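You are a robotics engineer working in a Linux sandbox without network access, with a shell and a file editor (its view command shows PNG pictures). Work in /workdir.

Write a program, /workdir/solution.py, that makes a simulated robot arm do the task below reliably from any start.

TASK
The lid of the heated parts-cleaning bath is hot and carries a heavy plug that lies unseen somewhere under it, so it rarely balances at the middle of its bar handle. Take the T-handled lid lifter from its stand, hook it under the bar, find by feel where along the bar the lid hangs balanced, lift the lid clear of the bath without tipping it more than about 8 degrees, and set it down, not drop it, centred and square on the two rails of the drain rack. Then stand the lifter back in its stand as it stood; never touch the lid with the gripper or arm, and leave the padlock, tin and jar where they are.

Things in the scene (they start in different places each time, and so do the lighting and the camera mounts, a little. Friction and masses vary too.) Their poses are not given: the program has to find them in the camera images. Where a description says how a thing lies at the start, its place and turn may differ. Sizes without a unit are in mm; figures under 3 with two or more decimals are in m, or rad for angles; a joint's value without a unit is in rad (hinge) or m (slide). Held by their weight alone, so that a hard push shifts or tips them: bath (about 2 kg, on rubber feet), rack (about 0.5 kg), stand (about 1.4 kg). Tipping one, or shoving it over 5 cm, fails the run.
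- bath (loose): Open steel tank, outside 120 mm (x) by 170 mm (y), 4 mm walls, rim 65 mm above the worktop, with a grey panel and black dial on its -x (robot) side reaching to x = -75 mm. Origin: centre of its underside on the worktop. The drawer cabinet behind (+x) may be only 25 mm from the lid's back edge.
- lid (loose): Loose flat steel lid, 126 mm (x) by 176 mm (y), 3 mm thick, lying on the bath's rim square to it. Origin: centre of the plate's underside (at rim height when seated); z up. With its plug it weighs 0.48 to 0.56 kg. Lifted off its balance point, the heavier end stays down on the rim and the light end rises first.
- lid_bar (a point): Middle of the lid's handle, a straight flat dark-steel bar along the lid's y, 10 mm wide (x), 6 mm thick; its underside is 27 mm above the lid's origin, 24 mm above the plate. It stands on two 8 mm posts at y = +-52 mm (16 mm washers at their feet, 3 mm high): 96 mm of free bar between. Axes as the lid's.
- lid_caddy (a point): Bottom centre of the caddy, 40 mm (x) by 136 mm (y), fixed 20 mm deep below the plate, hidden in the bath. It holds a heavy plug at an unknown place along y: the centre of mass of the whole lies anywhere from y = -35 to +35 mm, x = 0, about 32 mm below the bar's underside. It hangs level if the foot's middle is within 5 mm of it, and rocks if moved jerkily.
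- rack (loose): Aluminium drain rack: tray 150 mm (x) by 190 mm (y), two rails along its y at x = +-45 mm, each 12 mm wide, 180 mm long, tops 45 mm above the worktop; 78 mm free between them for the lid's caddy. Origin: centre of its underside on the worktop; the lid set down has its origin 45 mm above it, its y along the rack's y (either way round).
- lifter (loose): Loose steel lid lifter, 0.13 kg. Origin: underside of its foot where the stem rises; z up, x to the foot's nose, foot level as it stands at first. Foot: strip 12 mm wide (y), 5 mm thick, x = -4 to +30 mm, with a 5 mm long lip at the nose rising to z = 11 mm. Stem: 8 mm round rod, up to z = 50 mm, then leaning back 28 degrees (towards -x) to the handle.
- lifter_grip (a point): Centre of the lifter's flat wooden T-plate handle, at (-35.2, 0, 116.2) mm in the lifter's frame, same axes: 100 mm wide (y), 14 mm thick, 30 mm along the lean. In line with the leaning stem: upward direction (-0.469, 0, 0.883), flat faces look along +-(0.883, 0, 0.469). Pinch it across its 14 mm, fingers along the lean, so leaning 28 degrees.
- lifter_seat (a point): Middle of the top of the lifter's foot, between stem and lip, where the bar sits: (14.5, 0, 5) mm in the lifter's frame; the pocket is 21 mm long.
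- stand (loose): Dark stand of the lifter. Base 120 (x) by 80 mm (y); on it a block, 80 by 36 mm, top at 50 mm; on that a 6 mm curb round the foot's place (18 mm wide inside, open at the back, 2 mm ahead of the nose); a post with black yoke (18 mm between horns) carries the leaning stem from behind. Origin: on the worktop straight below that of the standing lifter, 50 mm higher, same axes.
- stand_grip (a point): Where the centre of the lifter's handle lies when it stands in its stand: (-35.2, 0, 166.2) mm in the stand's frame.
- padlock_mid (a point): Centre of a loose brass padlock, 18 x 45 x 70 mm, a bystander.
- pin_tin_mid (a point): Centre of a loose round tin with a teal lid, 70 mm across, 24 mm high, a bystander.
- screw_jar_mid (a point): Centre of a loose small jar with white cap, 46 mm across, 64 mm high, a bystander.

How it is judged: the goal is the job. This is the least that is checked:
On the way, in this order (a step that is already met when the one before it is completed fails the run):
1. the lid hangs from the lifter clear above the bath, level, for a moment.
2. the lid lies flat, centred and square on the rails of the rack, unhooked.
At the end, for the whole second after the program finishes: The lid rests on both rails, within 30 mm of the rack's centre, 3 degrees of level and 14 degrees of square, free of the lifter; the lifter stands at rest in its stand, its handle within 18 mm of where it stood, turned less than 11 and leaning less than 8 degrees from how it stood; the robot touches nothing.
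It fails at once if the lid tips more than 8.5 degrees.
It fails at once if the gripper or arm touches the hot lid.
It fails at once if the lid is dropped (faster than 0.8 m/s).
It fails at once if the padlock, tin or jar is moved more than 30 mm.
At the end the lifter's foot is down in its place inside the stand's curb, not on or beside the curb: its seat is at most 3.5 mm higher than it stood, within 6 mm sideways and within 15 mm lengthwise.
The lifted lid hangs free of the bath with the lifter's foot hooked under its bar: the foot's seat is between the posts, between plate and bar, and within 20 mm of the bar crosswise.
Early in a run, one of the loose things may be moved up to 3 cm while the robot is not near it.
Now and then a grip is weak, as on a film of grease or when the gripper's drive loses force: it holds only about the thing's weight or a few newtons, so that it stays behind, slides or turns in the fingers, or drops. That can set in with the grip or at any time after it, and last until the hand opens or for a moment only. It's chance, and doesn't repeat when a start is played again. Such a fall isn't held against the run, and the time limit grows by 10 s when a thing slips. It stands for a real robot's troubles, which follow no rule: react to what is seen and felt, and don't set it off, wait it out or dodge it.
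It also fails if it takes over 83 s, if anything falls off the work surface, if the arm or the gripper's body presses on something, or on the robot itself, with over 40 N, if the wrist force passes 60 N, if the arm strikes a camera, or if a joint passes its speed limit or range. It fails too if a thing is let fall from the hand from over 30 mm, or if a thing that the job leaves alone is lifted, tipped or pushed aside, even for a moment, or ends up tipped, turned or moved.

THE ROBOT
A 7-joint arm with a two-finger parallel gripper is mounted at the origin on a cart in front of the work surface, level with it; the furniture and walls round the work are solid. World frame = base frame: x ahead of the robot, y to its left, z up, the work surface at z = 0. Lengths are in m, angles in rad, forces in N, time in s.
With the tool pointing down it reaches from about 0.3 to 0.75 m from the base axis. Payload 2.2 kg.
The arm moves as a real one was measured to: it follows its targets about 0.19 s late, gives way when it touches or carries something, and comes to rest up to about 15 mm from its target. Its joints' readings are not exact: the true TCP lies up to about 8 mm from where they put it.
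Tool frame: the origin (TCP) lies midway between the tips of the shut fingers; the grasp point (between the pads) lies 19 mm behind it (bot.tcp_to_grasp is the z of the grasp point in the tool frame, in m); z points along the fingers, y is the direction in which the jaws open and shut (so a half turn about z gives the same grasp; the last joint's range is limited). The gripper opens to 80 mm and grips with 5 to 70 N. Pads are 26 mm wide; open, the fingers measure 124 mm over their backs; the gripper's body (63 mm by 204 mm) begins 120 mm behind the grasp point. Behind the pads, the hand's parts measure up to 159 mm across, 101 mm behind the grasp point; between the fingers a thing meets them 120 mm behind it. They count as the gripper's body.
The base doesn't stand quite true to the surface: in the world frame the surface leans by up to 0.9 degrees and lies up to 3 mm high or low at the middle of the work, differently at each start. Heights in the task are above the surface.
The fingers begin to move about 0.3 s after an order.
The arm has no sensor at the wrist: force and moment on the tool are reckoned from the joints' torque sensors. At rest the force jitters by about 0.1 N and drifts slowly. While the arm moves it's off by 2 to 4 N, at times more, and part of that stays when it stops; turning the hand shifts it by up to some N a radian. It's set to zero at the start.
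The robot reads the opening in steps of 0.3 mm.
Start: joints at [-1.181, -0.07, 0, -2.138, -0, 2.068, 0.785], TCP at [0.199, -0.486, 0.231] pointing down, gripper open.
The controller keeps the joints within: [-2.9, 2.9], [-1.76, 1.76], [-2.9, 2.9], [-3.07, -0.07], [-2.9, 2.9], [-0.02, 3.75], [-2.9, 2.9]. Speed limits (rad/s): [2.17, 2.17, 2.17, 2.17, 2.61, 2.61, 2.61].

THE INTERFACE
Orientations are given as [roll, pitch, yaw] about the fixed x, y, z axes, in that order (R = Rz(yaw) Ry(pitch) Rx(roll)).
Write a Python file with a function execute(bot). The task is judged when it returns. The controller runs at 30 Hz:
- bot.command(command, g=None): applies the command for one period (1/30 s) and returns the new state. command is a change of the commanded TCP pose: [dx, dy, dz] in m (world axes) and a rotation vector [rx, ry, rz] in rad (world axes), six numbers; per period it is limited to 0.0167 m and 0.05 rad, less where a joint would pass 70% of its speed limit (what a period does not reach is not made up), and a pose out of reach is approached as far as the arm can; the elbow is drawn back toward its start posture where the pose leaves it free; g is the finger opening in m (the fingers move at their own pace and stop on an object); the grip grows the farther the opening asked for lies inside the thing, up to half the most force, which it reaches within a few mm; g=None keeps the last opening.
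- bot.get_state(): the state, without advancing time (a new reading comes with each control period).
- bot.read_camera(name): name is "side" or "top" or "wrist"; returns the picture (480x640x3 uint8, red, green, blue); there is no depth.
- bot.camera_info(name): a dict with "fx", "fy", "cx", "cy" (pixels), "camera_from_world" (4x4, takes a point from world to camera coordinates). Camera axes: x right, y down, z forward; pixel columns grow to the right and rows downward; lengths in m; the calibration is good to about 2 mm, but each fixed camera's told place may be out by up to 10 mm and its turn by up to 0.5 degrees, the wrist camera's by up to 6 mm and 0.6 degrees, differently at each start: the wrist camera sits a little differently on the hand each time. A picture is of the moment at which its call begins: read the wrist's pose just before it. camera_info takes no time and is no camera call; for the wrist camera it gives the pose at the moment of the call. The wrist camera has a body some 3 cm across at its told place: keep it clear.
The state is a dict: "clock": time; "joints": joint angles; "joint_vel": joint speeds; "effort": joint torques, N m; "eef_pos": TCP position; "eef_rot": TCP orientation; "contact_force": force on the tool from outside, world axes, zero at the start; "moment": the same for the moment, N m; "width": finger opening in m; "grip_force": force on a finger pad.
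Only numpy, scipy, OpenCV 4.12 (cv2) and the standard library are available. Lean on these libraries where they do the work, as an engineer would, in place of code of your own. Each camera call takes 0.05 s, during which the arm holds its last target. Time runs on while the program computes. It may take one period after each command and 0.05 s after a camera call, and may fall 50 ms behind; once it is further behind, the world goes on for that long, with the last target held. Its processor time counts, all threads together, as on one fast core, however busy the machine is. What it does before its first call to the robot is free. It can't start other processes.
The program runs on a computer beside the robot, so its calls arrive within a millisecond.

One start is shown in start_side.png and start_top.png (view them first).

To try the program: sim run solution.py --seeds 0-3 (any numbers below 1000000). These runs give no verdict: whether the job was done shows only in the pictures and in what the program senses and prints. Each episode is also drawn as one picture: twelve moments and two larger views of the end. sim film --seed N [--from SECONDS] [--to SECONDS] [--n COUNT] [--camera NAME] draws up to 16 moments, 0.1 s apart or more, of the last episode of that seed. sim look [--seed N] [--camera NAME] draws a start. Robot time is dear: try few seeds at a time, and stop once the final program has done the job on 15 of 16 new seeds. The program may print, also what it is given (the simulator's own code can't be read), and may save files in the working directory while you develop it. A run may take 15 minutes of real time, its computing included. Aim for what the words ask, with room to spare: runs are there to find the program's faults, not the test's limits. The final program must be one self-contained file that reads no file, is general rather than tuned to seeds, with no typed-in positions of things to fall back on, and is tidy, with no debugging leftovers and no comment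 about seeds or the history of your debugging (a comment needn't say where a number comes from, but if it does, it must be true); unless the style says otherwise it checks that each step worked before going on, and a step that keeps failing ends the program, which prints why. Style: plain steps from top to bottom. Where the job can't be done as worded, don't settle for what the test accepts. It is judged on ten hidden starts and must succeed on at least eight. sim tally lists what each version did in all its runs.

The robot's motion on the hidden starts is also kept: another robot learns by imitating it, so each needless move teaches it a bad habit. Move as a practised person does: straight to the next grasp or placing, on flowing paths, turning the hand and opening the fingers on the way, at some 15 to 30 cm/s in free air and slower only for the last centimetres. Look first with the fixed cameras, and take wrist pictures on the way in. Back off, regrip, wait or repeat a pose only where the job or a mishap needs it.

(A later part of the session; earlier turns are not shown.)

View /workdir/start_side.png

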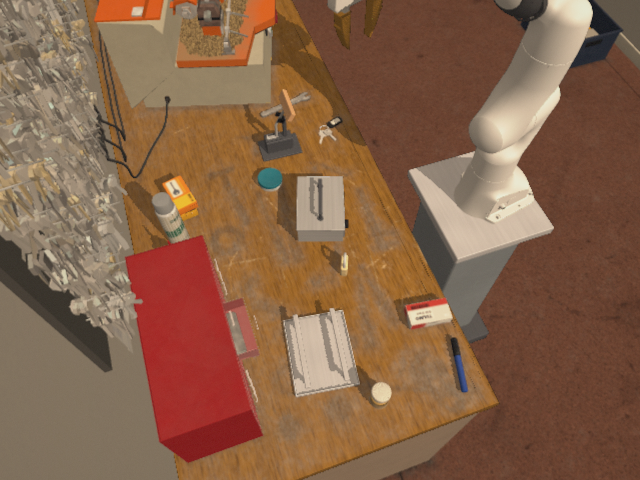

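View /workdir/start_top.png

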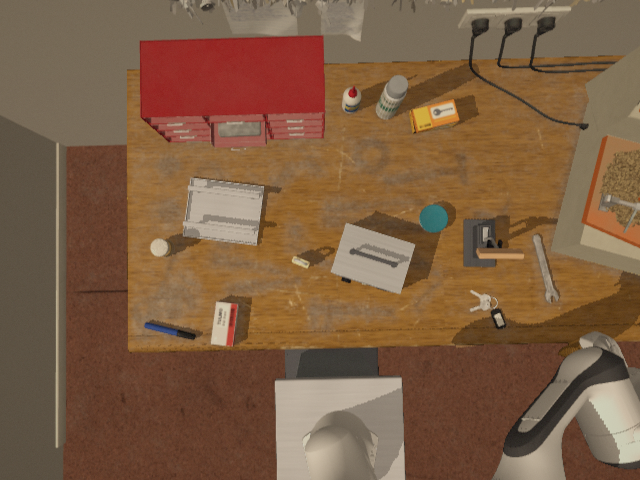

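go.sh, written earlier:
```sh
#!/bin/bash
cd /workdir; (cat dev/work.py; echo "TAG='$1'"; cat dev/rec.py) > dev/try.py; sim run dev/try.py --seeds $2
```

```bash
cd /workdir && wc -l dev/work.py && sed -n 1,520p dev/work.py
```

```bash
cd /workdir && sed -n 521,1100p dev/work.py
```

```bash
cd /workdir && cat dev/rec.py dev/go.sh dev/off.py dev/o5.py dev/sheet.py dev/pl.py dev/ed.py; ls dev data; sim tally
```

```text
952 dev/work.py
"""Move the hot lid from the cleaning bath to the drain rack with the lid lifter.

execute(), at the end of the file, lists the steps. Poses are 4x4 matrices in metres; sizes of
things and places within them are written in mm, as in the task.
"""
import cv2
import numpy as np
from scipy.spatial.transform import Rotation

cv2.setNumThreads(1)
inv = np.linalg.inv
MM = 1e-3
DEG = np.pi / 180
PERIOD = 1 / 30


class GiveUp(Exception):
    """A step keeps failing; the text says which."""


class Slipped(Exception):
    """The lifter has moved in the fingers, or the grip has gone weak."""


# ------------------------------------------------------------------ poses

def pose(shift=(0, 0, 0), turn=(0, 0, 0)):
    T = np.eye(4)
    T[:3, :3] = Rotation.from_rotvec(turn).as_matrix()
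    T[:3, 3] = shift
    return T


def offset(x=0, y=0, z=0, rx=0, ry=0, rz=0):
    """A pose given in mm and degrees."""
    return pose(np.array([x, y, z]) * MM, np.array([rx, ry, rz]) * DEG)


def gap(A, B):
    """The shift and turn, in world axes, that take pose B to pose A."""
    return np.r_[A[:3, 3] - B[:3, 3], Rotation.from_matrix(A[:3, :3] @ B[:3, :3].T).as_rotvec()]


def nudged(T, step):
    moved = pose(turn=step[3:]) @ T
    moved[:3, 3] = T[:3, 3] + step[:3]
    return moved


def within(frame, T):
    """Pose T as seen from frame, in mm and degrees."""
    return gap(inv(frame) @ T, np.eye(4)) / np.repeat((MM, DEG), 3)


def apply(T, points):
    return points @ T[:3, :3].T + T[:3, 3]


# ------------------------------------------------------------------ the things

HANDLE = offset(-35.2, 0, 116.2, ry=-28)    # in the lifter's frame; z runs up the lean
# The tool on the handle. The wrist camera is then on the lifter's left, which keeps the last joint
# well inside its range all over the bench.
PINCH = HANDLE @ np.array([[0, 1, 0, 0], [1, 0, 0, 0], [0, 0, -1, -0.0189], [0, 0, 0, 1]])
OVER_STAND = offset(24, 0, 88)      # from the standing lifter: the foot clear of the yoke
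STAND_HEIGHT, RIM_HEIGHT, RAIL_HEIGHT = 50, 65, 45
LIFTER_WEIGHT, LID_WEIGHT = 1.3, 5.1

# Places of the lifter's origin in the lid's frame.
X_CLEAR = -44       # nose in front of the bar
X_HOOKED = -14.5    # seat under the bar
Z_PASS = 9.5        # foot and lip midway between plate and bar
Z_TOUCH = 22        # seat against the bar
X_FLEX = 2          # the pads let the foot swing back this far under the lid's weight
Z_TRAVEL = 60       # foot above the bar and the bystanders

# Ranges of tint, (red - blue) / (red + blue), which shadows leave nearly unchanged.
METAL, BEECH, FINGER = (-1, 0.22), (0.2, 0.46), (0.6, 1)
# What marks an edge, as weights of: a change of hue, a brighter inside, a darker inside.
HUE, ANY, HUE_OR_BRIGHT, BRIGHT, DARK = (1, 0, 0), (1, 0.3, 0.3), (1, 0.6, 0), (0, 0.6, 0), (0, 0, 0.6)


def edge(a, b, inside, count, tint, contrast, frame=np.eye(4)):
    """Sample points on the edge a-b. Columns: point, direction, a point inside, tint, contrast."""
    a, b, inside = apply(frame, np.array([a, b, inside]) * MM)
    points = a + np.outer((np.arange(count) + 0.5) / count, b - a)
    return np.c_[points, np.tile(np.r_[(b - a) / np.linalg.norm(b - a), inside, tint, contrast], (count, 1))]


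def rectangle(half_x, half_y, z, count, contrast, frame=np.eye(4)):
    corners = [(half_x, half_y, z), (-half_x, half_y, z), (-half_x, -half_y, z), (half_x, -half_y, z)]
    return np.vstack([edge(corners[i - 1], corners[i], (0, 0, z), count, METAL, contrast, frame) for i in range(4)])


def washer(y):
    """The side of a post's washer that faces the robot."""
    rim = [(-8 * np.sin(a), y + 8 * np.cos(a), 4.5) for a in np.linspace(-0.5, np.pi, 15)]
    return np.vstack([edge(a, b, (0, y, 4.5), 1, METAL, DARK) for a, b in zip(rim, rim[1:])])


def finger_edges(width):
    """Tip and far side of each finger's inner face, in the tool frame."""
    edges = []
    for side in (-1, 1):
        y = side * width / MM / 2
        inside = (0, y + side * 9, -20)
        edges += [edge((-11, y, 0), (11, y, 0), inside, 14, FINGER, ANY),
                  edge((-13, y, -4), (-13, y, -75), inside, 20, FINGER, ANY)]
    return np.vstack(edges)


def box(xs, ys, zs):
    return np.array([(x, y, z) for x in xs for y in ys for z in zs]) * MM


def finger_hull(width, side):
    y = width / MM / 2
    outline = ((y - 1, 2), (y + 4, 2), (y + 38, -90), (y + 60, -120), (y - 1, -120))
    return np.array([(x, side * across, z) for x in (-15, 15) for across, z in outline]) * MM


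# The plate, the washers, and the outline of the bar, whose long edges are rounded.
LID_EDGES = np.vstack([rectangle(63, 88, 3, 28, HUE_OR_BRIGHT), washer(52), washer(-52),
                       edge((4.8, -54, 31.9), (4.8, 54, 31.9), (0, 0, 30), 24, METAL, DARK),
                       edge((-4.8, -46, 28.1), (-4.8, 46, 28.1), (0, 0, 30), 16, METAL, DARK)])
RACK_EDGES = rectangle(75, 95, 6, 24, HUE)
# The stand is located by the pose that the lifter has in it.
BASE = offset(-5.5, 0, -STAND_HEIGHT)
BASE_EDGES = rectangle(60, 40, 7.5, 20, HUE, BASE)
END_EDGES = ((-50, 15, ANY), (50, -15, ANY), (50, 15, BRIGHT))     # y, z and contrast; the far end first
HANDLE_EDGES = np.vstack([edge((x, -46, 12), (x, 46, 12), (0, 0, 12), 20, BEECH, ANY, HANDLE) for x in (-7, 7)]
                         + [edge((-3, y, z), (3, y, z), (0, 0, 15), 6, BEECH, contrast, HANDLE)
                            for y, z, contrast in END_EDGES])
# The ends of the handle in the frame of a tool that pinches it: they show any slip.
HANDLE_ENDS = np.vstack([edge((-3, y, z), (3, y, z), (0, 0, 15), 8, BEECH, contrast, inv(PINCH) @ HANDLE)
                         for y, z, contrast in END_EDGES])
PINCH_SLACK = (1, 0.01, 2, 0.01, 1, 0.01)   # the pads leave the handle three freedoms
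LIFTER_HULLS = (apply(HANDLE, box((-7, 7), (-50, 50), (-15, 15))),
                box((-4, 30), (-6, 6), (0, 11)), box((-4, 4), (-4, 4), (0, 55)))


# ------------------------------------------------------------------ seeing

def tint_of(rgb):
    return (rgb[..., 0] - rgb[..., 2]) / (rgb[..., 0] + rgb[..., 2] + 1)


def sample(image, pixels, outside=0):
    return cv2.remap(image, pixels.astype(np.float32), None, cv2.INTER_LINEAR, borderValue=outside)


class View:
    """One picture, in which models made of edges can be located."""

    def __init__(self, bot, camera, mount=np.eye(4)):
        info = bot.camera_info(camera)
        self.rgb = bot.read_camera(camera).astype(np.float32)
        self.lens = np.array([[info["fx"], 0, info["cx"]], [0, info["fy"], info["cy"]], [0, 0, 1]])
        self.from_world = mount @ np.array(info["camera_from_world"])
        self.hidden = np.zeros(self.rgb.shape[:2], np.uint8)

    def project(self, points):
        p = apply(self.from_world, points) @ self.lens.T
        return p[..., :2] / p[..., 2:]

    def hide(self, T, corners):
        """Ignore from now on what lies in or behind a convex body."""
        hull = cv2.convexHull(np.rint(self.project(apply(T, corners))).astype(np.int32))
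        cv2.fillConvexPoly(self.hidden, hull, 255)
        cv2.polylines(self.hidden, [hull], True, 255, 5)

    def profiles(self, model, T, reach):
        """For each model point: the outward normal in the picture, how much each half pixel along
        it (from -reach to reach) looks like that edge, and whether the point is in sight."""
        at = self.project(apply(T, model[:, :3]))
        along = self.project(apply(T, model[:, :3] + MM * model[:, 3:6])) - at
        along /= np.linalg.norm(along, axis=1, keepdims=True)
        out = along[:, ::-1] * (1, -1)
        out *= np.sign(((at - self.project(apply(T, model[:, 6:9]))) * out).sum(1, keepdims=True))
        line = at[:, None] + np.arange(-reach - 2, reach + 2.1, 0.5)[None, :, None] * out[:, None]
        rgb = sum(sample(self.rgb, line + k * along[:, None]) for k in (-1.5, 0, 1.5)) / 3
        inner, outer = rgb[:, 2:-6], rgb[:, 6:-2]
        grey = rgb.mean(2)
        level = cv2.blur(grey, (17, 1))[:, 4:-4] + 10
        hue = np.abs(outer[..., 0] * inner[..., 2] - outer[..., 2] * inner[..., 0]) / level ** 2
        drop = (grey[:, 2:-6] - grey[:, 6:-2]) / level
        strength = model[:, 11:12] * hue + np.maximum(model[:, 12:13] * drop, -model[:, 13:14] * drop)
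        tint = tint_of(rgb[:, :-8])
        strength *= np.clip(1 + np.minimum(tint - model[:, 9:10], model[:, 10:11] - tint) / 0.08, 0, 1)
        seen = sample(self.hidden, line, 255) == 0
        seen = seen[:, 2:-6] & seen[:, 6:-2]
        return out, strength * seen, seen[:, 2 * reach]

    def sensitivity(self, model, T, out):
        """Pixels that each model point moves outward per mm or degree of the model's own axes."""
        points = model[:, :3]
        moves = [np.broadcast_to(MM * e, points.shape) for e in np.eye(3)]
        moves += [DEG * np.cross(e, points) for e in np.eye(3)]
        moved = self.project(apply(T, points + 0.01 * np.array(moves)))
        return 100 * ((moved - self.project(apply(T, points))) * out).sum(2).T

    def search(self, model, T, **ranges):
        """The best pose on a grid about T; each keyword is an axis of offset(): (span, step)."""
        axes = [ranges.get(name, (0, 1)) for name in ("x", "y", "z", "rx", "ry", "rz")]
        grid = np.meshgrid(*[np.arange(-(span // step), span // step + 1) * step for span, step in axes])
        grid = np.stack(grid, -1).reshape(-1, 6)
        model = model[::1 + len(model) // 64]
        J = self.sensitivity(model, T, self.profiles(model, T, 1)[0])
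        reach = int((np.abs(J) @ grid.max(0)).max()) + 2
        strength = self.profiles(model, T, reach)[1].astype(np.float32)
        votes = cv2.blur(cv2.dilate(strength / (strength + 0.2), np.ones((1, 3))), (5, 1))
        score = sum(row[np.rint(2 * (np.einsum("ij,j", grid, j) + reach)).astype(int)] for row, j in zip(votes, J))
        return T @ offset(*grid[score.argmax()])

    def fit(self, model, T, slack, prior=None):
        """Refine T by robust least squares, tied to prior by slack (mm and degrees per axis).
        Returns the pose and the share of the edges in sight that agree with it."""
        prior = T if prior is None else prior
        rows = np.arange(len(model))
        tie = np.diag(0.25 / np.square(slack))
        for reach in (4, 3, 2):
            out, strength, seen = self.profiles(model, T, reach)
            steps = np.arange(-reach, reach + 0.1, 0.5)
            k = 1 + np.argmax((strength * (1 - 0.4 * (steps / reach) ** 2))[:, 1:-1], axis=1)
            before, peak, after = strength[rows, k - 1], strength[rows, k], strength[rows, k + 1]
            found = steps[k] + np.clip((after - before) / np.maximum(2 * peak - before - after, 1e-6) / 4, -0.5, 0.5)
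            trust = np.clip(peak / 0.1 - 0.3, 0, 1) * seen
            J = self.sensitivity(model, T, out)
            pull = tie @ within(T, prior)
            x = np.zeros(6)
            for scale in np.geomspace(reach, max(0.8, reach / 3), 5):
                weight = trust / (1 + ((found - J @ x) / scale) ** 2) ** 2
                x = np.linalg.solve(J.T @ (weight[:, None] * J) + tie, J.T @ (weight * found) + pull)
            T = T @ offset(*x)
        agree = (trust > 0.3) & (np.abs(found - J @ x) < 1)
        return T, agree.sum() / max(seen.sum(), 0.4 * len(model))

    def locate(self, model, guess, span, height_slack=0.1, tilt_slack=0.01):
        """Find a thing that stands on the bench within span (mm) of guess."""
        T = guess
        if span > 10:
            T = self.search(model, T, x=(span, 3), y=(span, 3), rz=(6, 3))
        T = self.search(model, T, x=(6, 1.5), y=(6, 1.5), z=(height_slack, 2), rz=(2, 1))
        return self.fit(model, T, (20, 20, height_slack, tilt_slack, tilt_slack, 10))


CELL = 0.008
PLAN = np.array([[CELL, 0, 0.25], [0, CELL, -0.6]])     # cell -> x, y; covers the arm's reach
PLAN_SIZE = (72, 150)
PLAN_TURNS = np.arange(-60, 61, 8)
IN_REACH = np.hypot(*np.tensordot(PLAN, [*np.indices(PLAN_SIZE[::-1])[::-1], np.ones(PLAN_SIZE[::-1])], 1)) < 0.8


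def contrast_kernels(size, border):
    """For each turn: the mean over a rectangle (mm) less the mean over a border round it."""
    v, u = np.mgrid[-18:19, -18:19] * CELL / MM
    kernels = []
    for turn in PLAN_TURNS * DEG:
        along = np.abs([u * np.cos(turn) + v * np.sin(turn), v * np.cos(turn) - u * np.sin(turn)])
        inner, outer = (np.clip((np.reshape(s, (2, 1, 1)) / 2 - along) * MM / CELL + 0.5, 0, 1).prod(0)
                        for s in (size, np.add(size, border)))
        kernels.append((inner / inner.sum() - (outer - inner) / (outer - inner).sum()).astype(np.float32))
    return kernels


LID_KERNELS = contrast_kernels((126, 176), 24)
BAR_KERNELS = contrast_kernels((12, 104), (48, 0))
RACK_KERNELS = contrast_kernels((150, 190), 24)
BASE_KERNELS = contrast_kernels((120, 80), 24)


def plan_of(view, image, height):
    """The picture as a map of the level plane at a height in mm."""
    to_pixel = view.lens @ view.from_world[:3] @ np.vstack([PLAN, (0, 0, height * MM), (0, 0, 1)])
    return cv2.warpPerspective(cv2.blur(image, (3, 3)), to_pixel, PLAN_SIZE,
                               flags=cv2.INTER_LINEAR | cv2.WARP_INVERSE_MAP)


def responses(plan, kernels):
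    return np.array([cv2.filter2D(plan, -1, kernel) for kernel in kernels])


def best_place(scores, height):
    turn, row, column = np.unravel_index((scores * IN_REACH).argmax(), scores.shape)
    return offset(*(PLAN @ (column, row, 1) / MM), height, rz=PLAN_TURNS[turn])


def survey(view):
    """Find lid, rack and stand, three grey rectangles on the wood, in the top picture."""
    def confirmed(name, model, guess):
        T, agreement = view.locate(model, guess, 12)
        if agreement < 0.4:
            raise GiveUp(f"the {name} is not to be found in the top picture")
        return T

    metal = np.clip((0.27 - tint_of(view.rgb)) / 0.1, 0, 1)
    darkness = -np.log(cv2.cvtColor(view.rgb, cv2.COLOR_RGB2GRAY) + 5)
    bar = np.clip(responses(plan_of(view, darkness, RIM_HEIGHT + 30), BAR_KERNELS), 0, 0.4)
    plate = responses(plan_of(view, metal, RIM_HEIGHT), LID_KERNELS)
    lid = confirmed("lid", LID_EDGES, best_place(plate + bar, RIM_HEIGHT))
    view.hide(lid, box((-63, 63), (-88, 88), (-RIM_HEIGHT, 3)))
    tray = responses(plan_of(view, metal * (view.hidden == 0), 6), RACK_KERNELS)
    rack = confirmed("rack", RACK_EDGES, best_place(tray, 0))
    view.hide(rack, box((-75, 75), (-95, 95), (0, 10)))
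    base = responses(plan_of(view, metal * (view.hidden == 0), 6), BASE_KERNELS)
    stand = confirmed("stand", BASE_EDGES, best_place(base, 0) @ inv(BASE))
    return lid, rack, stand


# ------------------------------------------------------------------ moving

# Links (a, d, twist) of the arm, and its springs and joint friction as fitted to recorded motion.
LINKS = ((0, 0.333, 0), (0, 0, -90), (0, 0.316, 90), (0.0825, 0, 90),
         (-0.0825, 0.384, -90), (0, 0, 90), (0.088, 0.107, 90))
JOINT_SPRING = np.diag([40, 30, 50, 25, 35, 25, 10])
FLANGE_SPRING = np.diag([400, 400, 400, 15, 15, 15])
FRICTION = np.array([0.55, 0.9, 0.45, 0.72, 0.8, 0.6, 0.36])
DELAYS = np.array([0.11, 0.155, 0.205, 0.25])   # the arm follows the mean of its aims this long ago
TURN_SPEED = 1.25


def jacobians(joints, *points):
    """Jacobians of the flange and of the given points of the hand."""
    T, axes, origins = np.eye(4), [], []
    for (a, d, twist), q in zip(LINKS, joints):
        c, s, ct, st = np.cos(q), np.sin(q), np.cos(twist * DEG), np.sin(twist * DEG)
        T = T @ [[c, -s, 0, a], [s * ct, c * ct, -st, -d * st], [s * st, c * st, ct, d * ct], [0, 0, 0, 1]]
        axes.append(T[:3, 2])
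        origins.append(T[:3, 3])
    return [np.c_[np.cross(axes, p - np.array(origins)), axes].T for p in (origins[-1], *points)]


def elbow_has_room(tool):
    """Whether the wrist stays far enough from the shoulder for the elbow's range."""
    reach = apply(tool, np.array([0, 0, -0.312])) - (0, 0, 0.333)
    axial = reach @ tool[:3, 2]
    return np.hypot(axial, np.sqrt(reach @ reach - axial ** 2) - 0.088) > 0.217


class Arm:
    """Flowing tool motion, corrected for the arm's friction and sag."""

    def __init__(self, bot):
        self.bot = bot
        self.forces = []
        self.read(bot.get_state())
        self.aim = self.tool.copy()
        self.queue = np.zeros((30, 6))      # steps of the aim that are yet to be made
        self.trail = [np.r_[self.state["clock"], np.zeros(6)]]
        self.error, self.integral, self.trim, self.rub = np.zeros(6), np.zeros(6), np.zeros(6), np.zeros(7)
        self.opening = None
        self.load = self.borne = 0.0        # weight to bear at the hook, and its smoothed value

    def read(self, state):
        self.state = state
        self.tool = pose(state["eef_pos"], Rotation.from_euler("xyz", state["eef_rot"]).as_rotvec())
        self.forces = self.forces[-30:] + [-state["contact_force"][2]]

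    def felt_weight(self, periods=4):
        return np.mean(self.forces[-periods:])

    def tick(self):
        """One control period: the next step of the aim, plus feedback and feed-forward."""
        if self.bot.get_state()["clock"] > self.state["clock"]:
            self.read(self.bot.get_state())
        step = self.queue[0]
        self.queue = np.vstack([self.queue[1:], np.zeros(6)])
        trail = np.array(self.trail)
        past = np.array([np.interp(self.state["clock"] - DELAYS, trail[:, 0], axis) for axis in trail.T[1:]])
        self.error = error = gap(self.aim, self.tool) - (trail[-1, 1:] - past.mean(1))
        flange, J, hook = jacobians(self.state["joints"], self.tool[:3, 3], apply(self.tool, np.array([0, -0.01, 0.1])))
        speeds = self.state["joint_vel"]
        error_rate = (past[:, 0] - past[:, -1]) / np.ptp(DELAYS) - J @ speeds
        self.integral += 2.6 * PERIOD * error
        feedback = self.integral + np.repeat((0.7, 0.3), 3) * error + 0.075 * error_rate

        wanted = speeds + np.linalg.pinv(J) @ (step / PERIOD + 3.3 * error - J @ speeds)
        self.rub += 0.33 * (np.tanh(wanted / 0.009) - self.rub)
        self.borne += 0.25 * (self.load - self.borne)
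        torque = FRICTION * self.rub + hook[2] * self.borne
        feed_forward = J @ np.linalg.solve(JOINT_SPRING + flange.T @ FLANGE_SPRING @ flange, torque)

        change = feedback + feed_forward - self.trim
        change /= max(1, np.linalg.norm(change[:3]) / 0.004, np.linalg.norm(change[3:]) / 0.012)
        self.trim += change
        self.aim = nudged(self.aim, step)
        self.read(self.bot.command(step + change, self.opening))
        now, travel = self.state["clock"], trail[-1, 1:]
        self.trail = self.trail[-30:] + [np.r_[now - 0.99 * PERIOD, travel], np.r_[now, travel + step]]

    def glide(self, goal, speed, ramp=0.35, until=lambda: False):
        """Head straight for goal. Each step is spread over ramp seconds, so this returns while the
        arm is still under way, and the next glide rounds the corner."""
        window = np.hanning(round(ramp / PERIOD) + 2)[1:-1] ** 0.5
        while not until():
            way = gap(goal, nudged(self.aim, self.queue.sum(0)))
            if way[5] < -2:     # the last joint's range allows a big turn only to the left
                way[3:] *= 1 - 2 * np.pi / np.linalg.norm(way[3:])
            periods = np.ceil(max(np.linalg.norm(way[:3]) / speed, np.linalg.norm(way[3:]) / TURN_SPEED) / PERIOD)
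            self.queue[:len(window)] += np.outer(window / window.sum(), way / max(periods, 1))
            self.tick()
            if periods <= 1:
                break

    def wait(self, until, patience):
        """Let the motion run on until the condition holds; False if it doesn't in time."""
        for _ in range(round(patience / PERIOD)):
            if until():
                return True
            self.tick()
        return until()

    def arrive(self, tolerance=1.5, patience=1.0):
        def there():
            return np.linalg.norm(gap(nudged(self.aim, self.queue.sum(0)), self.tool)[:3]) < tolerance * MM
        return self.wait(there, patience)

    def halt(self):
        self.queue[:] = 0

    def stay(self):
        """Take the present pose as the aim, so as not to go on pressing."""
        self.halt()
        self.aim = self.tool.copy()
        self.trail = self.trail[-1:]


class Robot(Arm):
    """The arm with its wrist camera and the lifter in its hand."""

    def __init__(self, bot):
        super().__init__(bot)
        self.mount = np.eye(4)
        self.camera_from_tool = np.array(bot.camera_info("wrist")["camera_from_world"]) @ self.tool
        self.held = None        # the lifter's pose in the tool frame
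        self.hooked = False
        self.slips = 0
        self.handle_seen = None     # where the camera last made out HANDLE_ENDS, in the tool frame

    def look(self):
        """A wrist picture with the fingers masked, and the tool's pose at that moment."""
        view = View(self.bot, "wrist", self.mount)
        tool = inv(view.from_world) @ self.mount @ self.camera_from_tool
        if self.held is None:
            self.hide_hand(view, tool)
        return view, tool

    def hide_hand(self, view, tool):
        for side in (-1, 1):
            view.hide(tool, finger_hull(self.state["width"], side))
        if self.held is not None:
            for hull in LIFTER_HULLS:
                view.hide(tool @ self.held, hull)

    def has_lifter(self):
        return self.state["width"] > 6 * MM

    def grip_is_firm(self):
        return self.has_lifter() and self.state["grip_force"] > 20

    def follow_slip(self, view, tool):
        """Bring the lifter's pose in the hand up to date; True if it has slipped."""
        before = tool @ self.handle_seen
        best, support = view.fit(HANDLE_ENDS, before, (0.3, 0.01, 0.5, 0.01, 0.3, 0.01))
        # Where the handle's far end would be after each slide, anything but beech means that it slid further.
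        slides = np.arange(35.0)
        spots = HANDLE_ENDS[:8, :3] + np.outer(slides, (0, 0, MM))[:, None] + (2 * MM, 0, 0)
        tints = tint_of(sample(view.rgb, view.project(apply(before, spots))).mean(1))
        least = slides[(tints < 0.15) | (tints > 0.52)].max(initial=-2) + 2
        DBG('slip', within(before, best)[[0, 2, 4]], support, least)
        if support > 0.4 and least < 3:
            return False
        best, support = before @ offset(z=least), 0.5
        for handicap, ranges in ((0, dict(z=(6, 0.5))), (0.2, dict(x=(8, 1), z=(10, 1), ry=(16, 2)))):
            T = view.search(HANDLE_ENDS, before @ offset(z=least + 5), **ranges)
            T, agreement = view.fit(HANDLE_ENDS, T, PINCH_SLACK)
            if agreement - handicap > support:
                best, support = T, agreement - handicap
        DBG('SLIP', within(before, best)[[0, 2, 4]], support)
        if np.linalg.norm(within(before, best)) < 2:
            return False
        seen = inv(tool) @ best
        self.held = seen @ inv(self.handle_seen) @ self.held
        self.handle_seen = seen
        return True

    def look_past_lifter(self):
        """A wrist picture with hand and lifter masked, the lifter's pose, and whether it slipped."""
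        if not self.has_lifter():
            raise GiveUp("the lifter has fallen out of the hand")
        view, tool = self.look()
        slipped = self.follow_slip(view, tool)
        self.hide_hand(view, tool)
        return view, tool @ self.held, slipped

    def look_with_sound_grip(self):
        """As look_past_lifter. One small slip of the unloaded lifter is allowed for; any other, or
        a weak grip, calls for a fresh grip."""
        view, lifter, slipped = self.look_past_lifter()
        self.slips += slipped
        x, _, z, _, ry, _ = within(np.eye(4), self.held @ PINCH)
        small = self.slips == 1 and self.load == LIFTER_WEIGHT and np.hypot(x, z) < 10 and abs(ry) < 5
        if (slipped and not small) or not self.wait(self.grip_is_firm, 0.2):
            raise Slipped
        return view, lifter

    def lifter_in(self, frame):
        return within(frame, self.tool @ self.held)

    def carry(self, lifter, speed, most_pitch=10, **options):
        """Glide so as to bring the lifter to a pose. Close to the base, where the elbow would meet
        its limit, the lifter dips its nose about the seat."""
        for pitch in np.arange(0, most_pitch + 0.1, 0.5):
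            tool = lifter @ offset(14.5, 0, 5, ry=pitch) @ offset(-14.5, 0, -5) @ inv(self.held)
            if elbow_has_room(tool):
                break
        self.glide(tool, speed, **options)

    def travel(self, lifter, speed, **options):
        """Carry across the bench, bending the way clear of the base and of the bench's back."""
```

```text
        start = nudged(self.aim, self.queue.sum(0)) @ self.held
        via = nudged(start, gap(lifter, start) / 2)
        nearest = np.sqrt(max(0.48 ** 2 - via[1, 3] ** 2, 0))
        via[0, 3] = np.clip(via[0, 3], nearest, max(0.6, via[0, 3] - 0.03))
        self.carry(via, speed, **options)
        self.carry(lifter, speed, **options)


# ------------------------------------------------------------------ the steps

def calibrate_wrist_camera(robot):
    """The fingers show how the wrist camera really sits on the hand."""
    view = View(robot.bot, "wrist")
    model = finger_edges(robot.state["width"])
    T = view.search(model, robot.tool, x=(7, 1), y=(7, 0.7), z=(7, 1.4))
    T, agreement = view.fit(model, T, (4, 4, 4, 0.3, 0.3, 0.3), robot.tool)
    DBG('mount', within(robot.tool, T), agreement)
    if agreement < 0.5:
        raise GiveUp("the fingers are not to be made out in the wrist picture")
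    robot.mount = view.from_world @ T @ inv(robot.tool) @ inv(view.from_world)


class Stand:
    """The stand: the pose of its base, and how the lifter first stood on that."""

    def __init__(self, base):
        self.base = base
        self.seat = None

    @property
    def home(self):
        return self.base if self.seat is None else self.base @ self.seat


def see_standing_lifter(robot, stand, guess, span, slack):
    """The pose of the lifter in its stand, with a second look if the first fails. Handle and base
    are fitted as one body, for height and lean (within slack, in mm), and then each by itself."""
    for span in (span, 45):
        view, _ = robot.look()
        model = np.vstack([HANDLE_EDGES, BASE_EDGES[BASE_EDGES[:, 0] < 50 * MM]])   # the handle hides the front edge
        both = guess
        if span:
            both = view.search(model, both, x=(span, 2), y=(span, 3), rz=(3, 3))
            both = view.search(model, both, x=(6, 1), y=(6, 1.5), z=(slack, 2))
        both, _ = view.fit(model, both, (3, 3, slack, slack / 15, slack / 15, 3))
        level = (3, 3, 0.1, 0.01, 0.01, 3)
        lifter, agreement = view.fit(HANDLE_EDGES, view.search(HANDLE_EDGES, both, x=(10, 1), rz=(4, 2)), level)
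        view.hide(lifter, LIFTER_HULLS[0])
        base, base_agreement = view.fit(BASE_EDGES, both, level)
        DBG('standing', within(np.eye(4), lifter), agreement, within(lifter, base), base_agreement)
        if agreement > 0.5 and base_agreement > 0.4:
            stand.base = base
            return lifter
        robot.arrive()
    raise GiveUp("the lifter is not to be seen in its stand")


def reach_for_lifter(robot, stand):
    """Bring the open fingers round the handle, looking on the way in. Returns the lifter's pose."""
    lifter = see_standing_lifter(robot, stand, stand.home, 45, slack=14)
    robot.opening = 0.045
    robot.glide(lifter @ PINCH @ offset(z=-25), 0.12)
    lifter = see_standing_lifter(robot, stand, lifter, 0, slack=3)
    robot.glide(lifter @ PINCH, 0.06)
    robot.arrive(2)
    lifter = see_standing_lifter(robot, stand, lifter, 0, slack=0.3)
    robot.glide(lifter @ PINCH, 0.03)
    if stand.seat is None:
        stand.seat = inv(stand.base) @ lifter
    return lifter


def grip_lifter(robot, lifter):
    """Shut the fingers and note how the lifter lies in them. False if the grip is not sound."""
    robot.opening = 0.0
    robot.wait(lambda: robot.state["grip_force"] > 30, 1.3)
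    x, _, z, _, ry, _ = within(robot.tool, lifter @ PINCH)
    robot.held = offset(x, 0, z, ry=ry) @ inv(PINCH)
    view, tool = robot.look()
    seen, agreement = view.fit(HANDLE_ENDS, tool @ robot.held @ PINCH, PINCH_SLACK)
    robot.handle_seen, robot.slips = inv(tool) @ seen, 0
    DBG('grip', within(robot.tool, lifter @ PINCH), within(tool, seen), agreement)
    return agreement > 0.25 and robot.state["width"] < 0.018 and robot.grip_is_firm()


def let_go(robot):
    """Open the fingers and draw them back along the handle."""
    robot.opening = 0.045
    robot.load = 0
    robot.held = None
    if not robot.wait(lambda: robot.state["width"] > 0.024, 1.5):
        raise GiveUp("the fingers don't open")
    robot.glide(robot.aim @ offset(z=-60), 0.15)


def draw_out(robot, lifter):
    """Raise the lifter from its stand, forward of the yoke. False if it doesn't come along."""
    robot.load = LIFTER_WEIGHT
    for goal, speed, look_at in ((offset(z=25), 0.07, 7), (OVER_STAND, 0.15, 35)):
        robot.carry(lifter @ goal, speed,
                    until=lambda: robot.lifter_in(lifter)[2] > look_at or not robot.grip_is_firm())
        if not robot.grip_is_firm() or robot.look_past_lifter()[2]:
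            return False
    robot.carry(lifter @ OVER_STAND, 0.15)
    return True


def take_lifter(robot, stand):
    for _ in range(4):
        lifter = reach_for_lifter(robot, stand)
        if grip_lifter(robot, lifter):
            if draw_out(robot, lifter):
                return
            robot.halt()
            robot.arrive(patience=0.25)
            robot.stay()
            if robot.has_lifter():
                robot.look_past_lifter()
                lower_into_stand(robot, stand)
        print("the grip on the lifter is not sound; gripping again")
        let_go(robot)
    raise GiveUp("the lifter can't be gripped")


def see_resting_lid(robot, lid, span, height_slack):
    """Find the lid where it rests, with a second look if the first fails."""
    for span in (span, 45):
        view, _ = robot.look_with_sound_grip()
        found, agreement = view.locate(LID_EDGES, lid, span, height_slack, tilt_slack=0.4)
        DBG('lid', within(np.eye(4), found), agreement)
        if agreement > 0.5:
            return found
        robot.arrive()
    raise GiveUp("the lid is not to be made out in the wrist picture")


def hook_lid(robot, lid, y):
    """Slide the foot under the bar at y. Returns the lid's pose."""
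    robot.travel(lid @ offset(X_CLEAR - 10, y, Z_TRAVEL), 0.28)
    lid = see_resting_lid(robot, lid, 45, height_slack=14)
    robot.carry(lid @ offset(X_CLEAR - 6, y, 35), 0.1)
    for _ in range(3):
        lid = see_resting_lid(robot, lid, 8, height_slack=1.5)
        robot.carry(lid @ offset(X_CLEAR, y, Z_PASS), 0.07)
        robot.wait(lambda: robot.lifter_in(lid)[2] < Z_PASS + 4, 1)
        lid = see_resting_lid(robot, lid, 8, height_slack=0.5)
        robot.carry(lid @ offset(X_CLEAR + 2, y, Z_PASS), 0.05)
        robot.carry(lid @ offset(X_HOOKED, y, Z_PASS), 0.05)
        robot.hooked = True
        robot.arrive(3)
        lid = see_resting_lid(robot, lid, 8, height_slack=0.5)
        x, _, z = robot.lifter_in(lid)[:3]
        DBG('hooked', robot.lifter_in(lid))
        if abs(x - X_HOOKED) < 5 and abs(z - Z_PASS) < 6:
            return lid
        print("the foot has not gone under the bar; hooking again")
        robot.carry(lid @ offset(X_CLEAR, y, Z_PASS), 0.05)
    raise GiveUp("the foot doesn't go under the bar")


def see_raised_lid(view, guess, height_slack):
    """The pose of the lid on the hook, tipped along its bar or not, or None."""
    T = view.search(LID_EDGES, guess, x=(4.5, 1.5), y=(3, 1.5), z=(height_slack, 1.5), rx=(6, 1.5))
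    T, agreement = view.fit(LID_EDGES, T, (2, 2, height_slack, 4, 0.7, 1.5), guess)
    DBG('raised', within(guess, T), agreement)
    return T if agreement > 0.45 else None


def trial_lift(robot, lid, y, touch, weight):
    """Raise the bar by a few mm at y; touch is the foot's height at which it meets the bar.
    Returns the foot's true y, the bar's rise, the lid's tilt, the weight felt and touch as found."""
    wanted = np.clip(0.08 * (79 - abs(y)), 4.8, 5.7)      # less where the rim's end is near
    top = touch + wanted
    place = lid @ offset(X_HOOKED + X_FLEX, y, 0)
    robot.carry(lid @ offset(X_HOOKED, y, touch - 4), 0.03, 3)
    robot.carry(place @ offset(z=top), 0.015, 3, until=lambda: within(lid, robot.aim @ robot.held)[2] > touch - 0.5)
    unloaded = np.median(robot.forces[-8:])
    robot.load = LIFTER_WEIGHT + weight
    for _ in range(3):
        robot.carry(place @ offset(z=top), 0.015, 3)
        robot.wait(lambda: robot.lifter_in(lid)[2] > top - 1.2, 1.5)
        view, lifter = robot.look_with_sound_grip()
        raised = see_raised_lid(view, lid @ offset(z=3), height_slack=5)
        if raised is None:
            continue
        foot_y = within(raised, lifter)[1]
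        tilt = within(lid, raised)[3]
        rise = within(lid, raised @ offset(y=foot_y - 6 * np.sign(tilt)))[2]
        DBG('trial', within(lid, lifter), rise, tilt, robot.felt_weight() - unloaded)
        if rise > wanted - 1.8:
            return foot_y, rise, tilt, robot.felt_weight() - unloaded, within(lid, lifter)[2] - rise
        top += min(wanted - rise, 3)
    if raised is None:
        raise GiveUp("the raised lid is not to be made out")
    raise Slipped


def slacken(robot, lid, z):
    """Lower the foot from under the bar to height z, leaving the lid at rest."""
    goal = lid @ offset(X_HOOKED + X_FLEX, robot.lifter_in(lid)[1], z)
    robot.carry(goal, 0.03, 5, until=lambda: within(lid, robot.aim @ robot.held)[2] < Z_TOUCH + 1)
    robot.load = LIFTER_WEIGHT
    robot.carry(goal, 0.03, 5)
    robot.wait(lambda: robot.lifter_in(lid)[2] < z + 3, 1.5)


class Balance:
    """What is known of where along the bar the lid's centre of mass lies."""

    def __init__(self):
        self.places = np.arange(-36, 36.1, 0.5)
        self.odds = np.ones_like(self.places)

    def best_guess(self):
        return self.places[np.searchsorted(np.cumsum(self.odds), self.odds.sum() / 2)]

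    def lever(self, y):
        """For each place: the heavy side (+1 or -1), the overhang past the foot's edge, the
        distance from that edge to the rim on that side, and the weight that the foot then bears."""
        side = np.where(self.places > y, 1, -1)
        overhang = np.maximum(np.abs(self.places - y) - 6, 0)
        span = 85 - side * y - 6
        return side, overhang, span, LID_WEIGHT * (1 - overhang / span)

    def likely_weight(self, y):
        return np.average(self.lever(y)[3], weights=self.odds)

    def learn(self, y, rise, tilt, weight):
        """The tilt tells on which side the centre of mass lies, the weight felt roughly how far."""
        side, overhang, span, borne = self.lever(y)
        # Hanging free, the lid leans a little even while its centre of mass is over the foot.
        free = 0.35 * np.minimum(np.abs(self.places - y), 6) + np.arctan(overhang / 32) / DEG
        expected = -side * np.minimum(free, rise / span / DEG)
        self.odds *= (np.exp(-0.5 * ((tilt - expected) / 0.7) ** 2) + 0.002) / (1 + ((weight - borne) / 1.1) ** 2)


def find_balance(robot, lid, balance):
    """Try places along the bar until the lid comes up level. Returns its resting pose."""
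    touch = Z_TOUCH - 0.5
    for _ in range(7):
        y = balance.best_guess()
        robot.carry(lid @ offset(X_HOOKED, y, min(robot.lifter_in(lid)[2], touch - 6)), 0.06, 3)
        y, rise, tilt, weight, met = trial_lift(robot, lid, y, touch, 0.8 * balance.likely_weight(y))
        balance.learn(y, rise, tilt, weight)
        low_end = rise - abs(tilt) * DEG * (79 + np.sign(tilt) * y)
        print(f"at y = {y:+.0f} mm: {weight:.1f} N, tilt {tilt:+.1f} degrees, low end up {low_end:.1f} mm")
        if abs(tilt) < 1.6 and low_end > 0.45 * rise:
            return lid
        touch = (touch + met) / 2
        slacken(robot, lid, touch - 6)
        lid = see_resting_lid(robot, lid, 8, height_slack=0.5)
    raise GiveUp("no place is found where the lid hangs level")


def lift_clear(robot, lid):
    """Raise the balanced lid out of the bath. Returns its pose in the lifter's frame."""
    x, y = robot.lifter_in(lid)[:2]
    robot.carry(lid @ offset(x, y, Z_TOUCH + 45), 0.08, 3, ramp=0.5)
    robot.arrive(3)
    for _ in range(2):
        view, lifter = robot.look_with_sound_grip()
        hanging = see_raised_lid(view, lifter @ offset(-X_HOOKED - X_FLEX, -y, -Z_TOUCH), height_slack=0.4)
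        if hanging is not None:
            return inv(lifter) @ hanging
    raise GiveUp("the lid is not seen hanging from the lifter")


def find_landing(robot, rack, lid, hanging, stand):
    """Where to set the lid down. The top camera sees the rack as it stands now and the lid on the
    hook, whose pose the wrist camera has given; that cancels the top camera's own error."""
    view = View(robot.bot, "top")
    hanging = robot.tool @ robot.held @ hanging
    hanging_top, agreement = view.locate(LID_EDGES, hanging, 27)
    error = gap(hanging, hanging_top) * (agreement > 0.3)
    rack, rack_agreement = view.locate(RACK_EDGES, rack, 39)
    DBG('landing', error[:3] / MM, error[5] / DEG, agreement, within(np.eye(4), rack), rack_agreement)
    if rack_agreement < 0.35:
        raise GiveUp("the rack is no longer to be seen")
    way = gap(nudged(rack, error), lid)
    way[2:5] = 0
    landing = nudged(lid, way)
    bench = np.interp(landing[1, 3], (stand.base[1, 3], lid[1, 3]),
                      (stand.base[2, 3] - STAND_HEIGHT * MM, lid[2, 3] - RIM_HEIGHT * MM))
    landing[2, 3] = bench + RAIL_HEIGHT * MM
    return landing


def set_down(robot, landing, hanging):
    """Carry the lid over the rack and lower it until the rails take its weight. Returns its pose."""
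    x, y, z = within(hanging, np.eye(4))[:3]
    place = landing @ offset(x, y, z)
    robot.travel(place @ offset(z=RIM_HEIGHT + 45 - RAIL_HEIGHT), 0.2, most_pitch=2, ramp=0.9)
    robot.carry(place @ offset(z=14), 0.08, 3, ramp=0.7)
    robot.carry(place @ offset(z=-22), 0.025, 3, ramp=0.5, until=lambda: robot.lifter_in(place)[2] < 16)
    loaded = robot.felt_weight(6)

    def landed():
        return robot.felt_weight(3) < loaded - 2.5 or robot.error[2] < -5 * MM

    robot.carry(place @ offset(z=-22), 0.025, 3, until=landed)
    if not robot.wait(landed, 0.8):
        raise GiveUp("the rails are not felt under the lid")
    robot.halt()
    robot.load = LIFTER_WEIGHT
    DBG('landed', robot.lifter_in(place), robot.felt_weight(3) - loaded, robot.error[2] / MM)
    _, lifter, _ = robot.look_past_lifter()
    return landing @ offset(*within(place, lifter)[:3])


def unhook(robot, lid):
    """Lower the foot, draw it out from under the bar, see that the lid stays, and rise."""
    for z in (Z_PASS, Z_PASS - 4, Z_PASS + 4):
        slacken(robot, lid, z)
        y = robot.lifter_in(lid)[1]
        robot.carry(lid @ offset(X_CLEAR - 4, y, z), 0.06)
        robot.wait(lambda: robot.lifter_in(lid)[0] < X_CLEAR + 6, 1)
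        view, lifter, _ = robot.look_past_lifter()
        found, agreement = view.fit(LID_EDGES, view.search(LID_EDGES, lid, x=(36, 1)), (5, 1, 0.5, 0.2, 0.2, 1))
        DBG('unhooked', within(lid, found), agreement)
        if agreement > 0.35:
            lid = found
        if within(lid, lifter)[0] < X_CLEAR + 13:
            robot.hooked = False
            robot.carry(lid @ offset(X_CLEAR - 8, y, RIM_HEIGHT + Z_TRAVEL - lid[2, 3] / MM), 0.18)
            return
        print("the foot is still under the bar; unhooking again")
    raise GiveUp("the lifter doesn't come free of the lid")


def back_away(robot, lid):
    """After a slip, get clear of the lid, whether the foot is under its bar or not."""
    robot.halt()
    x, y = robot.lifter_in(lid)[:2]
    if robot.hooked:
        unhook(robot, lid)
    else:
        robot.carry(lid @ offset(min(x, X_CLEAR - 8), y, Z_TRAVEL), 0.15)


def see_empty_stand(robot, stand, span):
    view, _, _ = robot.look_past_lifter()
    base, agreement = view.locate(BASE_EDGES, stand.base, span)
    DBG('stand', within(stand.base, base), agreement)
    if agreement > 0.5:
        stand.base = base


def lower_into_stand(robot, stand):
    """Lower the foot inside the curb; if it lands on the curb, try a little to one side."""
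    def height():
        return robot.lifter_in(stand.home)[2]

    for x, y in ((-0.5, 0), (-2, 3), (-2, -3)):
        if height() < 3.2:
            break
        robot.carry(stand.home @ offset(x - 0.5, y, 11), 0.06)
        robot.wait(lambda: 8 < height() < 18, 1)
        see_empty_stand(robot, stand, 8)
        robot.carry(stand.home @ offset(x - 0.5, y, 9), 0.03)
        robot.wait(lambda: abs(robot.lifter_in(stand.home)[1] - y) < 1.2, 1)
        integral, hanging = robot.integral.copy(), robot.felt_weight()
        robot.carry(stand.home @ offset(x, y, -1), 0.025)
        robot.wait(lambda: height() < 1.8 or robot.felt_weight(2) < hanging - 5, 1)
        DBG('seat', robot.lifter_in(stand.home), robot.felt_weight(2) - hanging)
        robot.stay()
        robot.integral = integral
    return height() < 3.2


def return_lifter(robot, stand):
    """Stand the lifter back in its stand and let go. False if the foot didn't go right down."""
    robot.travel(stand.home @ OVER_STAND, 0.28)
    robot.carry(stand.home @ offset(14, 0, 45), 0.12)
    see_empty_stand(robot, stand, 39)
    robot.carry(stand.home @ offset(3, 0, 22), 0.09)
    seated = lower_into_stand(robot, stand)
    let_go(robot)
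    return seated


def check_lifter_stands(robot, stand, seated):
    """See that the handle is where it first was; if not, seat the lifter afresh."""
    for reseatings_left in (2, 1, 0):
        robot.arrive(2)
        lifter = see_standing_lifter(robot, stand, stand.home, 0, slack=0.3)
        error = within(stand.home @ HANDLE, lifter @ HANDLE)
        DBG('final', error)
        if seated and np.abs(error[:2]).max() < 6:
            return
        if reseatings_left:
            print("the lifter doesn't stand as it stood; seating it afresh")
            take_lifter(robot, stand)
            seated = return_lifter(robot, stand)
    raise GiveUp("the lifter doesn't stand as it stood")


def do_job(bot):
    robot = Robot(bot)
    lid, rack, base = survey(View(bot, "top"))
    DBG('survey', within(np.eye(4), lid), within(np.eye(4), rack), within(np.eye(4), base))
    calibrate_wrist_camera(robot)
    stand, balance = Stand(base), Balance()

    robot.glide(stand.home @ PINCH @ offset(z=-110), 0.25)
    robot.glide(stand.home @ PINCH @ offset(z=-75), 0.15)
    for _ in range(3):
        take_lifter(robot, stand)
        try:
            lid = hook_lid(robot, lid, balance.best_guess())
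            lid = find_balance(robot, lid, balance)
            hanging = lift_clear(robot, lid)
            break
        except Slipped:
            print("the lifter has slipped; taking it back to its stand for a fresh grip")
            back_away(robot, lid)
            return_lifter(robot, stand)
    else:
        raise GiveUp("the lifter keeps slipping")

    landing = find_landing(robot, rack, lid, hanging, stand)
    lid = set_down(robot, landing, hanging)
    unhook(robot, lid)
    seated = return_lifter(robot, stand)
    check_lifter_stands(robot, stand, seated)


def execute(bot):
    try:
        do_job(bot)
        print("done: the lid is on the rack and the lifter in its stand")
    except GiveUp as reason:
        print("stopped:", reason)
```

```text

import time as _t
_BOT=[None]
def DBG(*a):
    with np.printoptions(precision=1,suppress=True,linewidth=200):
        print('%.1f'%(_BOT[0].get_state()['clock'] if _BOT[0] else 0),'p%d'%(len(_BOT[0].pics)-1 if _BOT[0] else 0),*[round(float(x),2) if isinstance(x,(float,np.floating)) else x for x in a])
class Rec:
    def __init__(s,b): s.b=b;s.log=[];s.pics=[];s.tcp_to_grasp=b.tcp_to_grasp;s.arm=None;s.fits=[]
    def get_state(s): return s.b.get_state()
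    def camera_info(s,n): return s.b.camera_info(n)
    def command(s,c,g=None):
        st=s.b.command(c,g);s.log.append((s.arm.aim.copy() if s.arm else None,st,np.array(c)));return st
    def read_camera(s,n):
        st=s.b.get_state();i=s.b.camera_info(n);im=s.b.read_camera(n);s.pics.append((n,st,i,im,[]));return im
_execute=execute
_ai=Arm.__init__
def _init(s,bot): _ai(s,bot);bot.arm=s
Arm.__init__=_init
_fit=View.fit
def _f(s,model,T,*a,**k):
    r=_fit(s,model,T,*a,**k)
    if _BOT[0]:
        at=s.project(apply(r[0],model[:,:3]));_BOT[0].pics[-1][4].append((at,sample(s.hidden,at[None],255)[0],r[0],s.from_world))
    return r
View.fit=_f
def execute(bot):
    import pickle,traceback,glob,sys
    r=Rec(bot);_BOT[0]=r
    try: _execute(r)
    except Exception: traceback.print_exc(file=sys.stdout)
    r.read_camera('top');r.read_camera('side')
    f=f'/workdir/data/run{TAG}_{int(abs(r.pics[0][2]["camera_from_world"][0][3])*1e7)%10000}.pkl'
    print('saved',f,'t=%.1f'%bot.get_state()['clock'],'q4min %.2f'%min(l[1]['joints'][3] for l in r.log));pickle.dump((r.log,r.pics),open(f,'wb'))
#!/bin/bash
cd /workdir; (cat dev/work.py; echo "TAG='$1'"; cat dev/rec.py) > dev/try.py; sim run dev/try.py --seeds $2
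exec(open('dev/work.py').read())
import pickle,glob,time,sys
from sheet import load
np.set_printoptions(precision=1,suppress=True,linewidth=200)
def DBG(*a):print('   ',*[round(float(x),2) if isinstance(x,(float,np.floating)) else x for x in a])
class B:
    def __init__(s,pics):s.pics=pics;s.i=1
    def camera_info(s,n):return s.pics[s.i][2]
    def read_camera(s,n):return s.pics[s.i][3]
    def get_state(s):return s.pics[s.i][1]
def setup(r):
    log,pics=load(r);b=B(pics);R=Robot(b);calibrate_wrist_camera(R)
    def at(i):b.i=i;R.read(b.get_state())
    return log,pics,R,at
exec(open('dev/off.py').read())
for r in('3_5893','3_8595','3_2155','3_6595','2'):
    log,pics,R,at=setup(r);print(r);at(0);_,_,b=survey(View(R.bot,'top'));S=Stand(b)
    at(2);l=see_standing_lifter(R,S,S.home,45,14);at(3);l=see_standing_lifter(R,S,l,0,3);at(4);l=see_standing_lifter(R,S,l,0,.3)
    at(5);R.wait=lambda *a:0;grip_lifter(R,l)
    for i in ((6,7,24,25) if r=='3_5893' else range(6,len(pics)-2,3)):
        if pics[i][0]=='wrist' and pics[i][1]['width']<.02: at(i);R.look_past_lifter()
import pickle,cv2,numpy as np,sys,glob
def load(r): return pickle.load(open(glob.glob(f'data/run{r}_*')[0] if '_' not in r else f'data/run{r}.pkl','rb'))
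def tile(p,i,box=(140,40,490,460),z=1.7):
    if p[0]=='top':box=(130,20,480,440)
    im=cv2.resize(p[3][...,::-1],None,fx=z,fy=z,interpolation=cv2.INTER_CUBIC)
    for at,h,*_ in (p[4] if len(p)>4 else []):
        for a,hh in zip(at,h):cv2.circle(im,tuple(np.rint(((a+.5)*z-.5)*16).astype(int)),18,(0,0,255) if hh else (0,255,0),-1,cv2.LINE_AA,4)
    im=im[int(box[1]*z):int(box[1]*z)+int((box[3]-box[1])*z),int(box[0]*z):int(box[0]*z)+int((box[2]-box[0])*z)].copy();cv2.putText(im,'%s %.1f'%(i,p[1]['clock']),(5,25),0,.8,(255,255,255),2);return im
if __name__=='__main__':
    t=[]
    for a in sys.argv[1:]:
        r,ii=a.split(':');log,pics=load(r);t+=[tile(pics[int(i)],r+':'+i) for i in ii.split(',')]
    while len(t)%3:t.append(t[0]*0)
    cv2.imwrite('pics/b.png',np.vstack([np.hstack(t[i:i+3]) for i in range(0,len(t),3)]))
import pickle,cv2,numpy as np,sys,glob
from plot import plot
from scipy.spatial.transform import Rotation as R
log,pics=pickle.load(open(glob.glob(f'data/run{sys.argv[1]}_*')[0] if '_' not in sys.argv[1] else f'data/run{sys.argv[1]}.pkl','rb'))
if len(sys.argv)>2: log=[l for l in log if float(sys.argv[2])<l[1]['clock']<float(sys.argv[3])]
g=lambda k:np.array([l[1][k] for l in log]);t=g('clock');ref=np.array([l[0][:3,3] for l in log])
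re=np.array([(R.from_euler('xyz',l[1]['eef_rot'])*R.from_matrix(log[max(0,i-6)][0][:3,:3]).inv()).as_rotvec() for i,l in enumerate(log)])
rd=np.array([np.interp(t-.19,t,ref[:,k]) for k in range(3)]).T;P=g('eef_pos')
plot(t,[('z',np.c_[P[:,2],ref[:,2]]),('speed',np.linalg.norm(np.gradient(P,t,axis=0),axis=1)),('err mm',np.clip((P-rd)*1e3,-6,6)),('rot err',np.clip(np.degrees(re),-1.5,1.5)),('F',g('contact_force')),('w mm, grip',np.c_[g('width')*1e3,g('grip_force')]),('q',g('joints'))])
s=open('/workdir/dev/work.py').read()
def rep(a,b,n=1):
    global s
    assert s.count(a)==n,(s.count(a),a)
    s=s.replace(a,b)
def between(a,b,new):
    global s
    i=s.index(a);j=s.index(b,i);s=s[:i]+new+s[j:]
def save(): open('/workdir/dev/work.py','w').write(s)
data:
ex1.pkl
looks
p.npy
p400.npy
p750.npy
pNone.npy
run0_852.pkl
run1_8520.pkl
run2_8520.pkl
run3_2155.pkl
run3_5893.pkl
run3_6595.pkl
run3_8595.pkl
run4_5893.pkl
run4_6595.pkl
run4_8502.pkl
run4_9979.pkl
run5_1911.pkl
run5_4759.pkl
run5_5109.pkl
run5_5475.pkl
run5_8108.pkl
s0.pkl
s1.pkl
s10.pkl
s11.pkl
s2.pkl
s3.pkl
s4.pkl
s5.pkl
s6.pkl
s7.pkl
s8.pkl
s9.pkl
w_start_top.pkl
w_t100.pkl
w_t101.pkl
w_t102.pkl
w_t103.pkl
w_t104.pkl
w_t105.pkl
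w_t106.pkl
w_t107.pkl
w_t108.pkl
w_t109.pkl
w_t110.pkl
w_t111.pkl
w_t112.pkl
w_t113.pkl
w_t114.pkl
w_t115.pkl
w_t116.pkl
w_t117.pkl
w_t118.pkl
w_t119.pkl
w_t120.pkl
w_t121.pkl
w_t122.pkl
w_t123.pkl
w_t124.pkl
w_t125.pkl
w_t126.pkl
w_t127.pkl
w_t128.pkl
w_t129.pkl
w_t130.pkl
w_t131.pkl
w_t132.pkl
w_t133.pkl
w_t134.pkl
w_t135.pkl
w_t136.pkl
w_t137.pkl
w_t138.pkl
w_t139.pkl

dev:
arm.py
cap.py
ed.py
ev.py
ex1.py
ex2.py
fake.py
fing.py
g.py
go.sh
id.py
id2.py
id3.py
id4.py
id5.py
id6.py
kin.py
model.py
o1.py
o2.py
o3.py
o4.py
o5.py
o6.py
off.py
ortho.py
p1.py
pl.py
plot.py
reach.py
rec.py
sheet.py
t1.py
t2.py
try.py
ts.py
tune.py
v0.py
vis.py
work.py
z.py
version 1, dev/cap.py: 12 runs, on seeds 0-11; peak wrist force 0 N, highest fall 0 mm, largest shift of a thing to be left alone 0 mm
version 2, dev/ex1.py: 1 runs, on seeds 0; peak wrist force 1 N, highest fall 0 mm, largest shift of a thing to be left alone 0 mm
version 3, dev/ex2.py: 1 runs, on seeds 0; peak wrist force 6 N, highest fall 0 mm, largest shift of a thing to be left alone 0 mm
version 4, dev/try.py: 1 runs, on seeds 0; peak wrist force 25 N, highest fall 0 mm, largest shift of a thing to be left alone 0 mm
version 5, dev/try.py: 1 runs, on seeds 0; peak wrist force 7 N, highest fall 0 mm, largest shift of a thing to be left alone 0 mm
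version 6, dev/try.py: 4 runs, on seeds 1-4; peak wrist force 19 N, highest fall 3 mm, largest shift of a thing to be left alone 0 mm
version 7, dev/try.py: 4 runs, on seeds 2,4-6; peak wrist force 8 N, highest fall 0 mm, largest shift of a thing to be left alone 0 mm
version 8, dev/try.py: 5 runs, on seeds 7-11; peak wrist force 8 N, highest fall 19 mm, largest shift of a thing to be left alone 0 mm
The program as it stands hasn't run.
```

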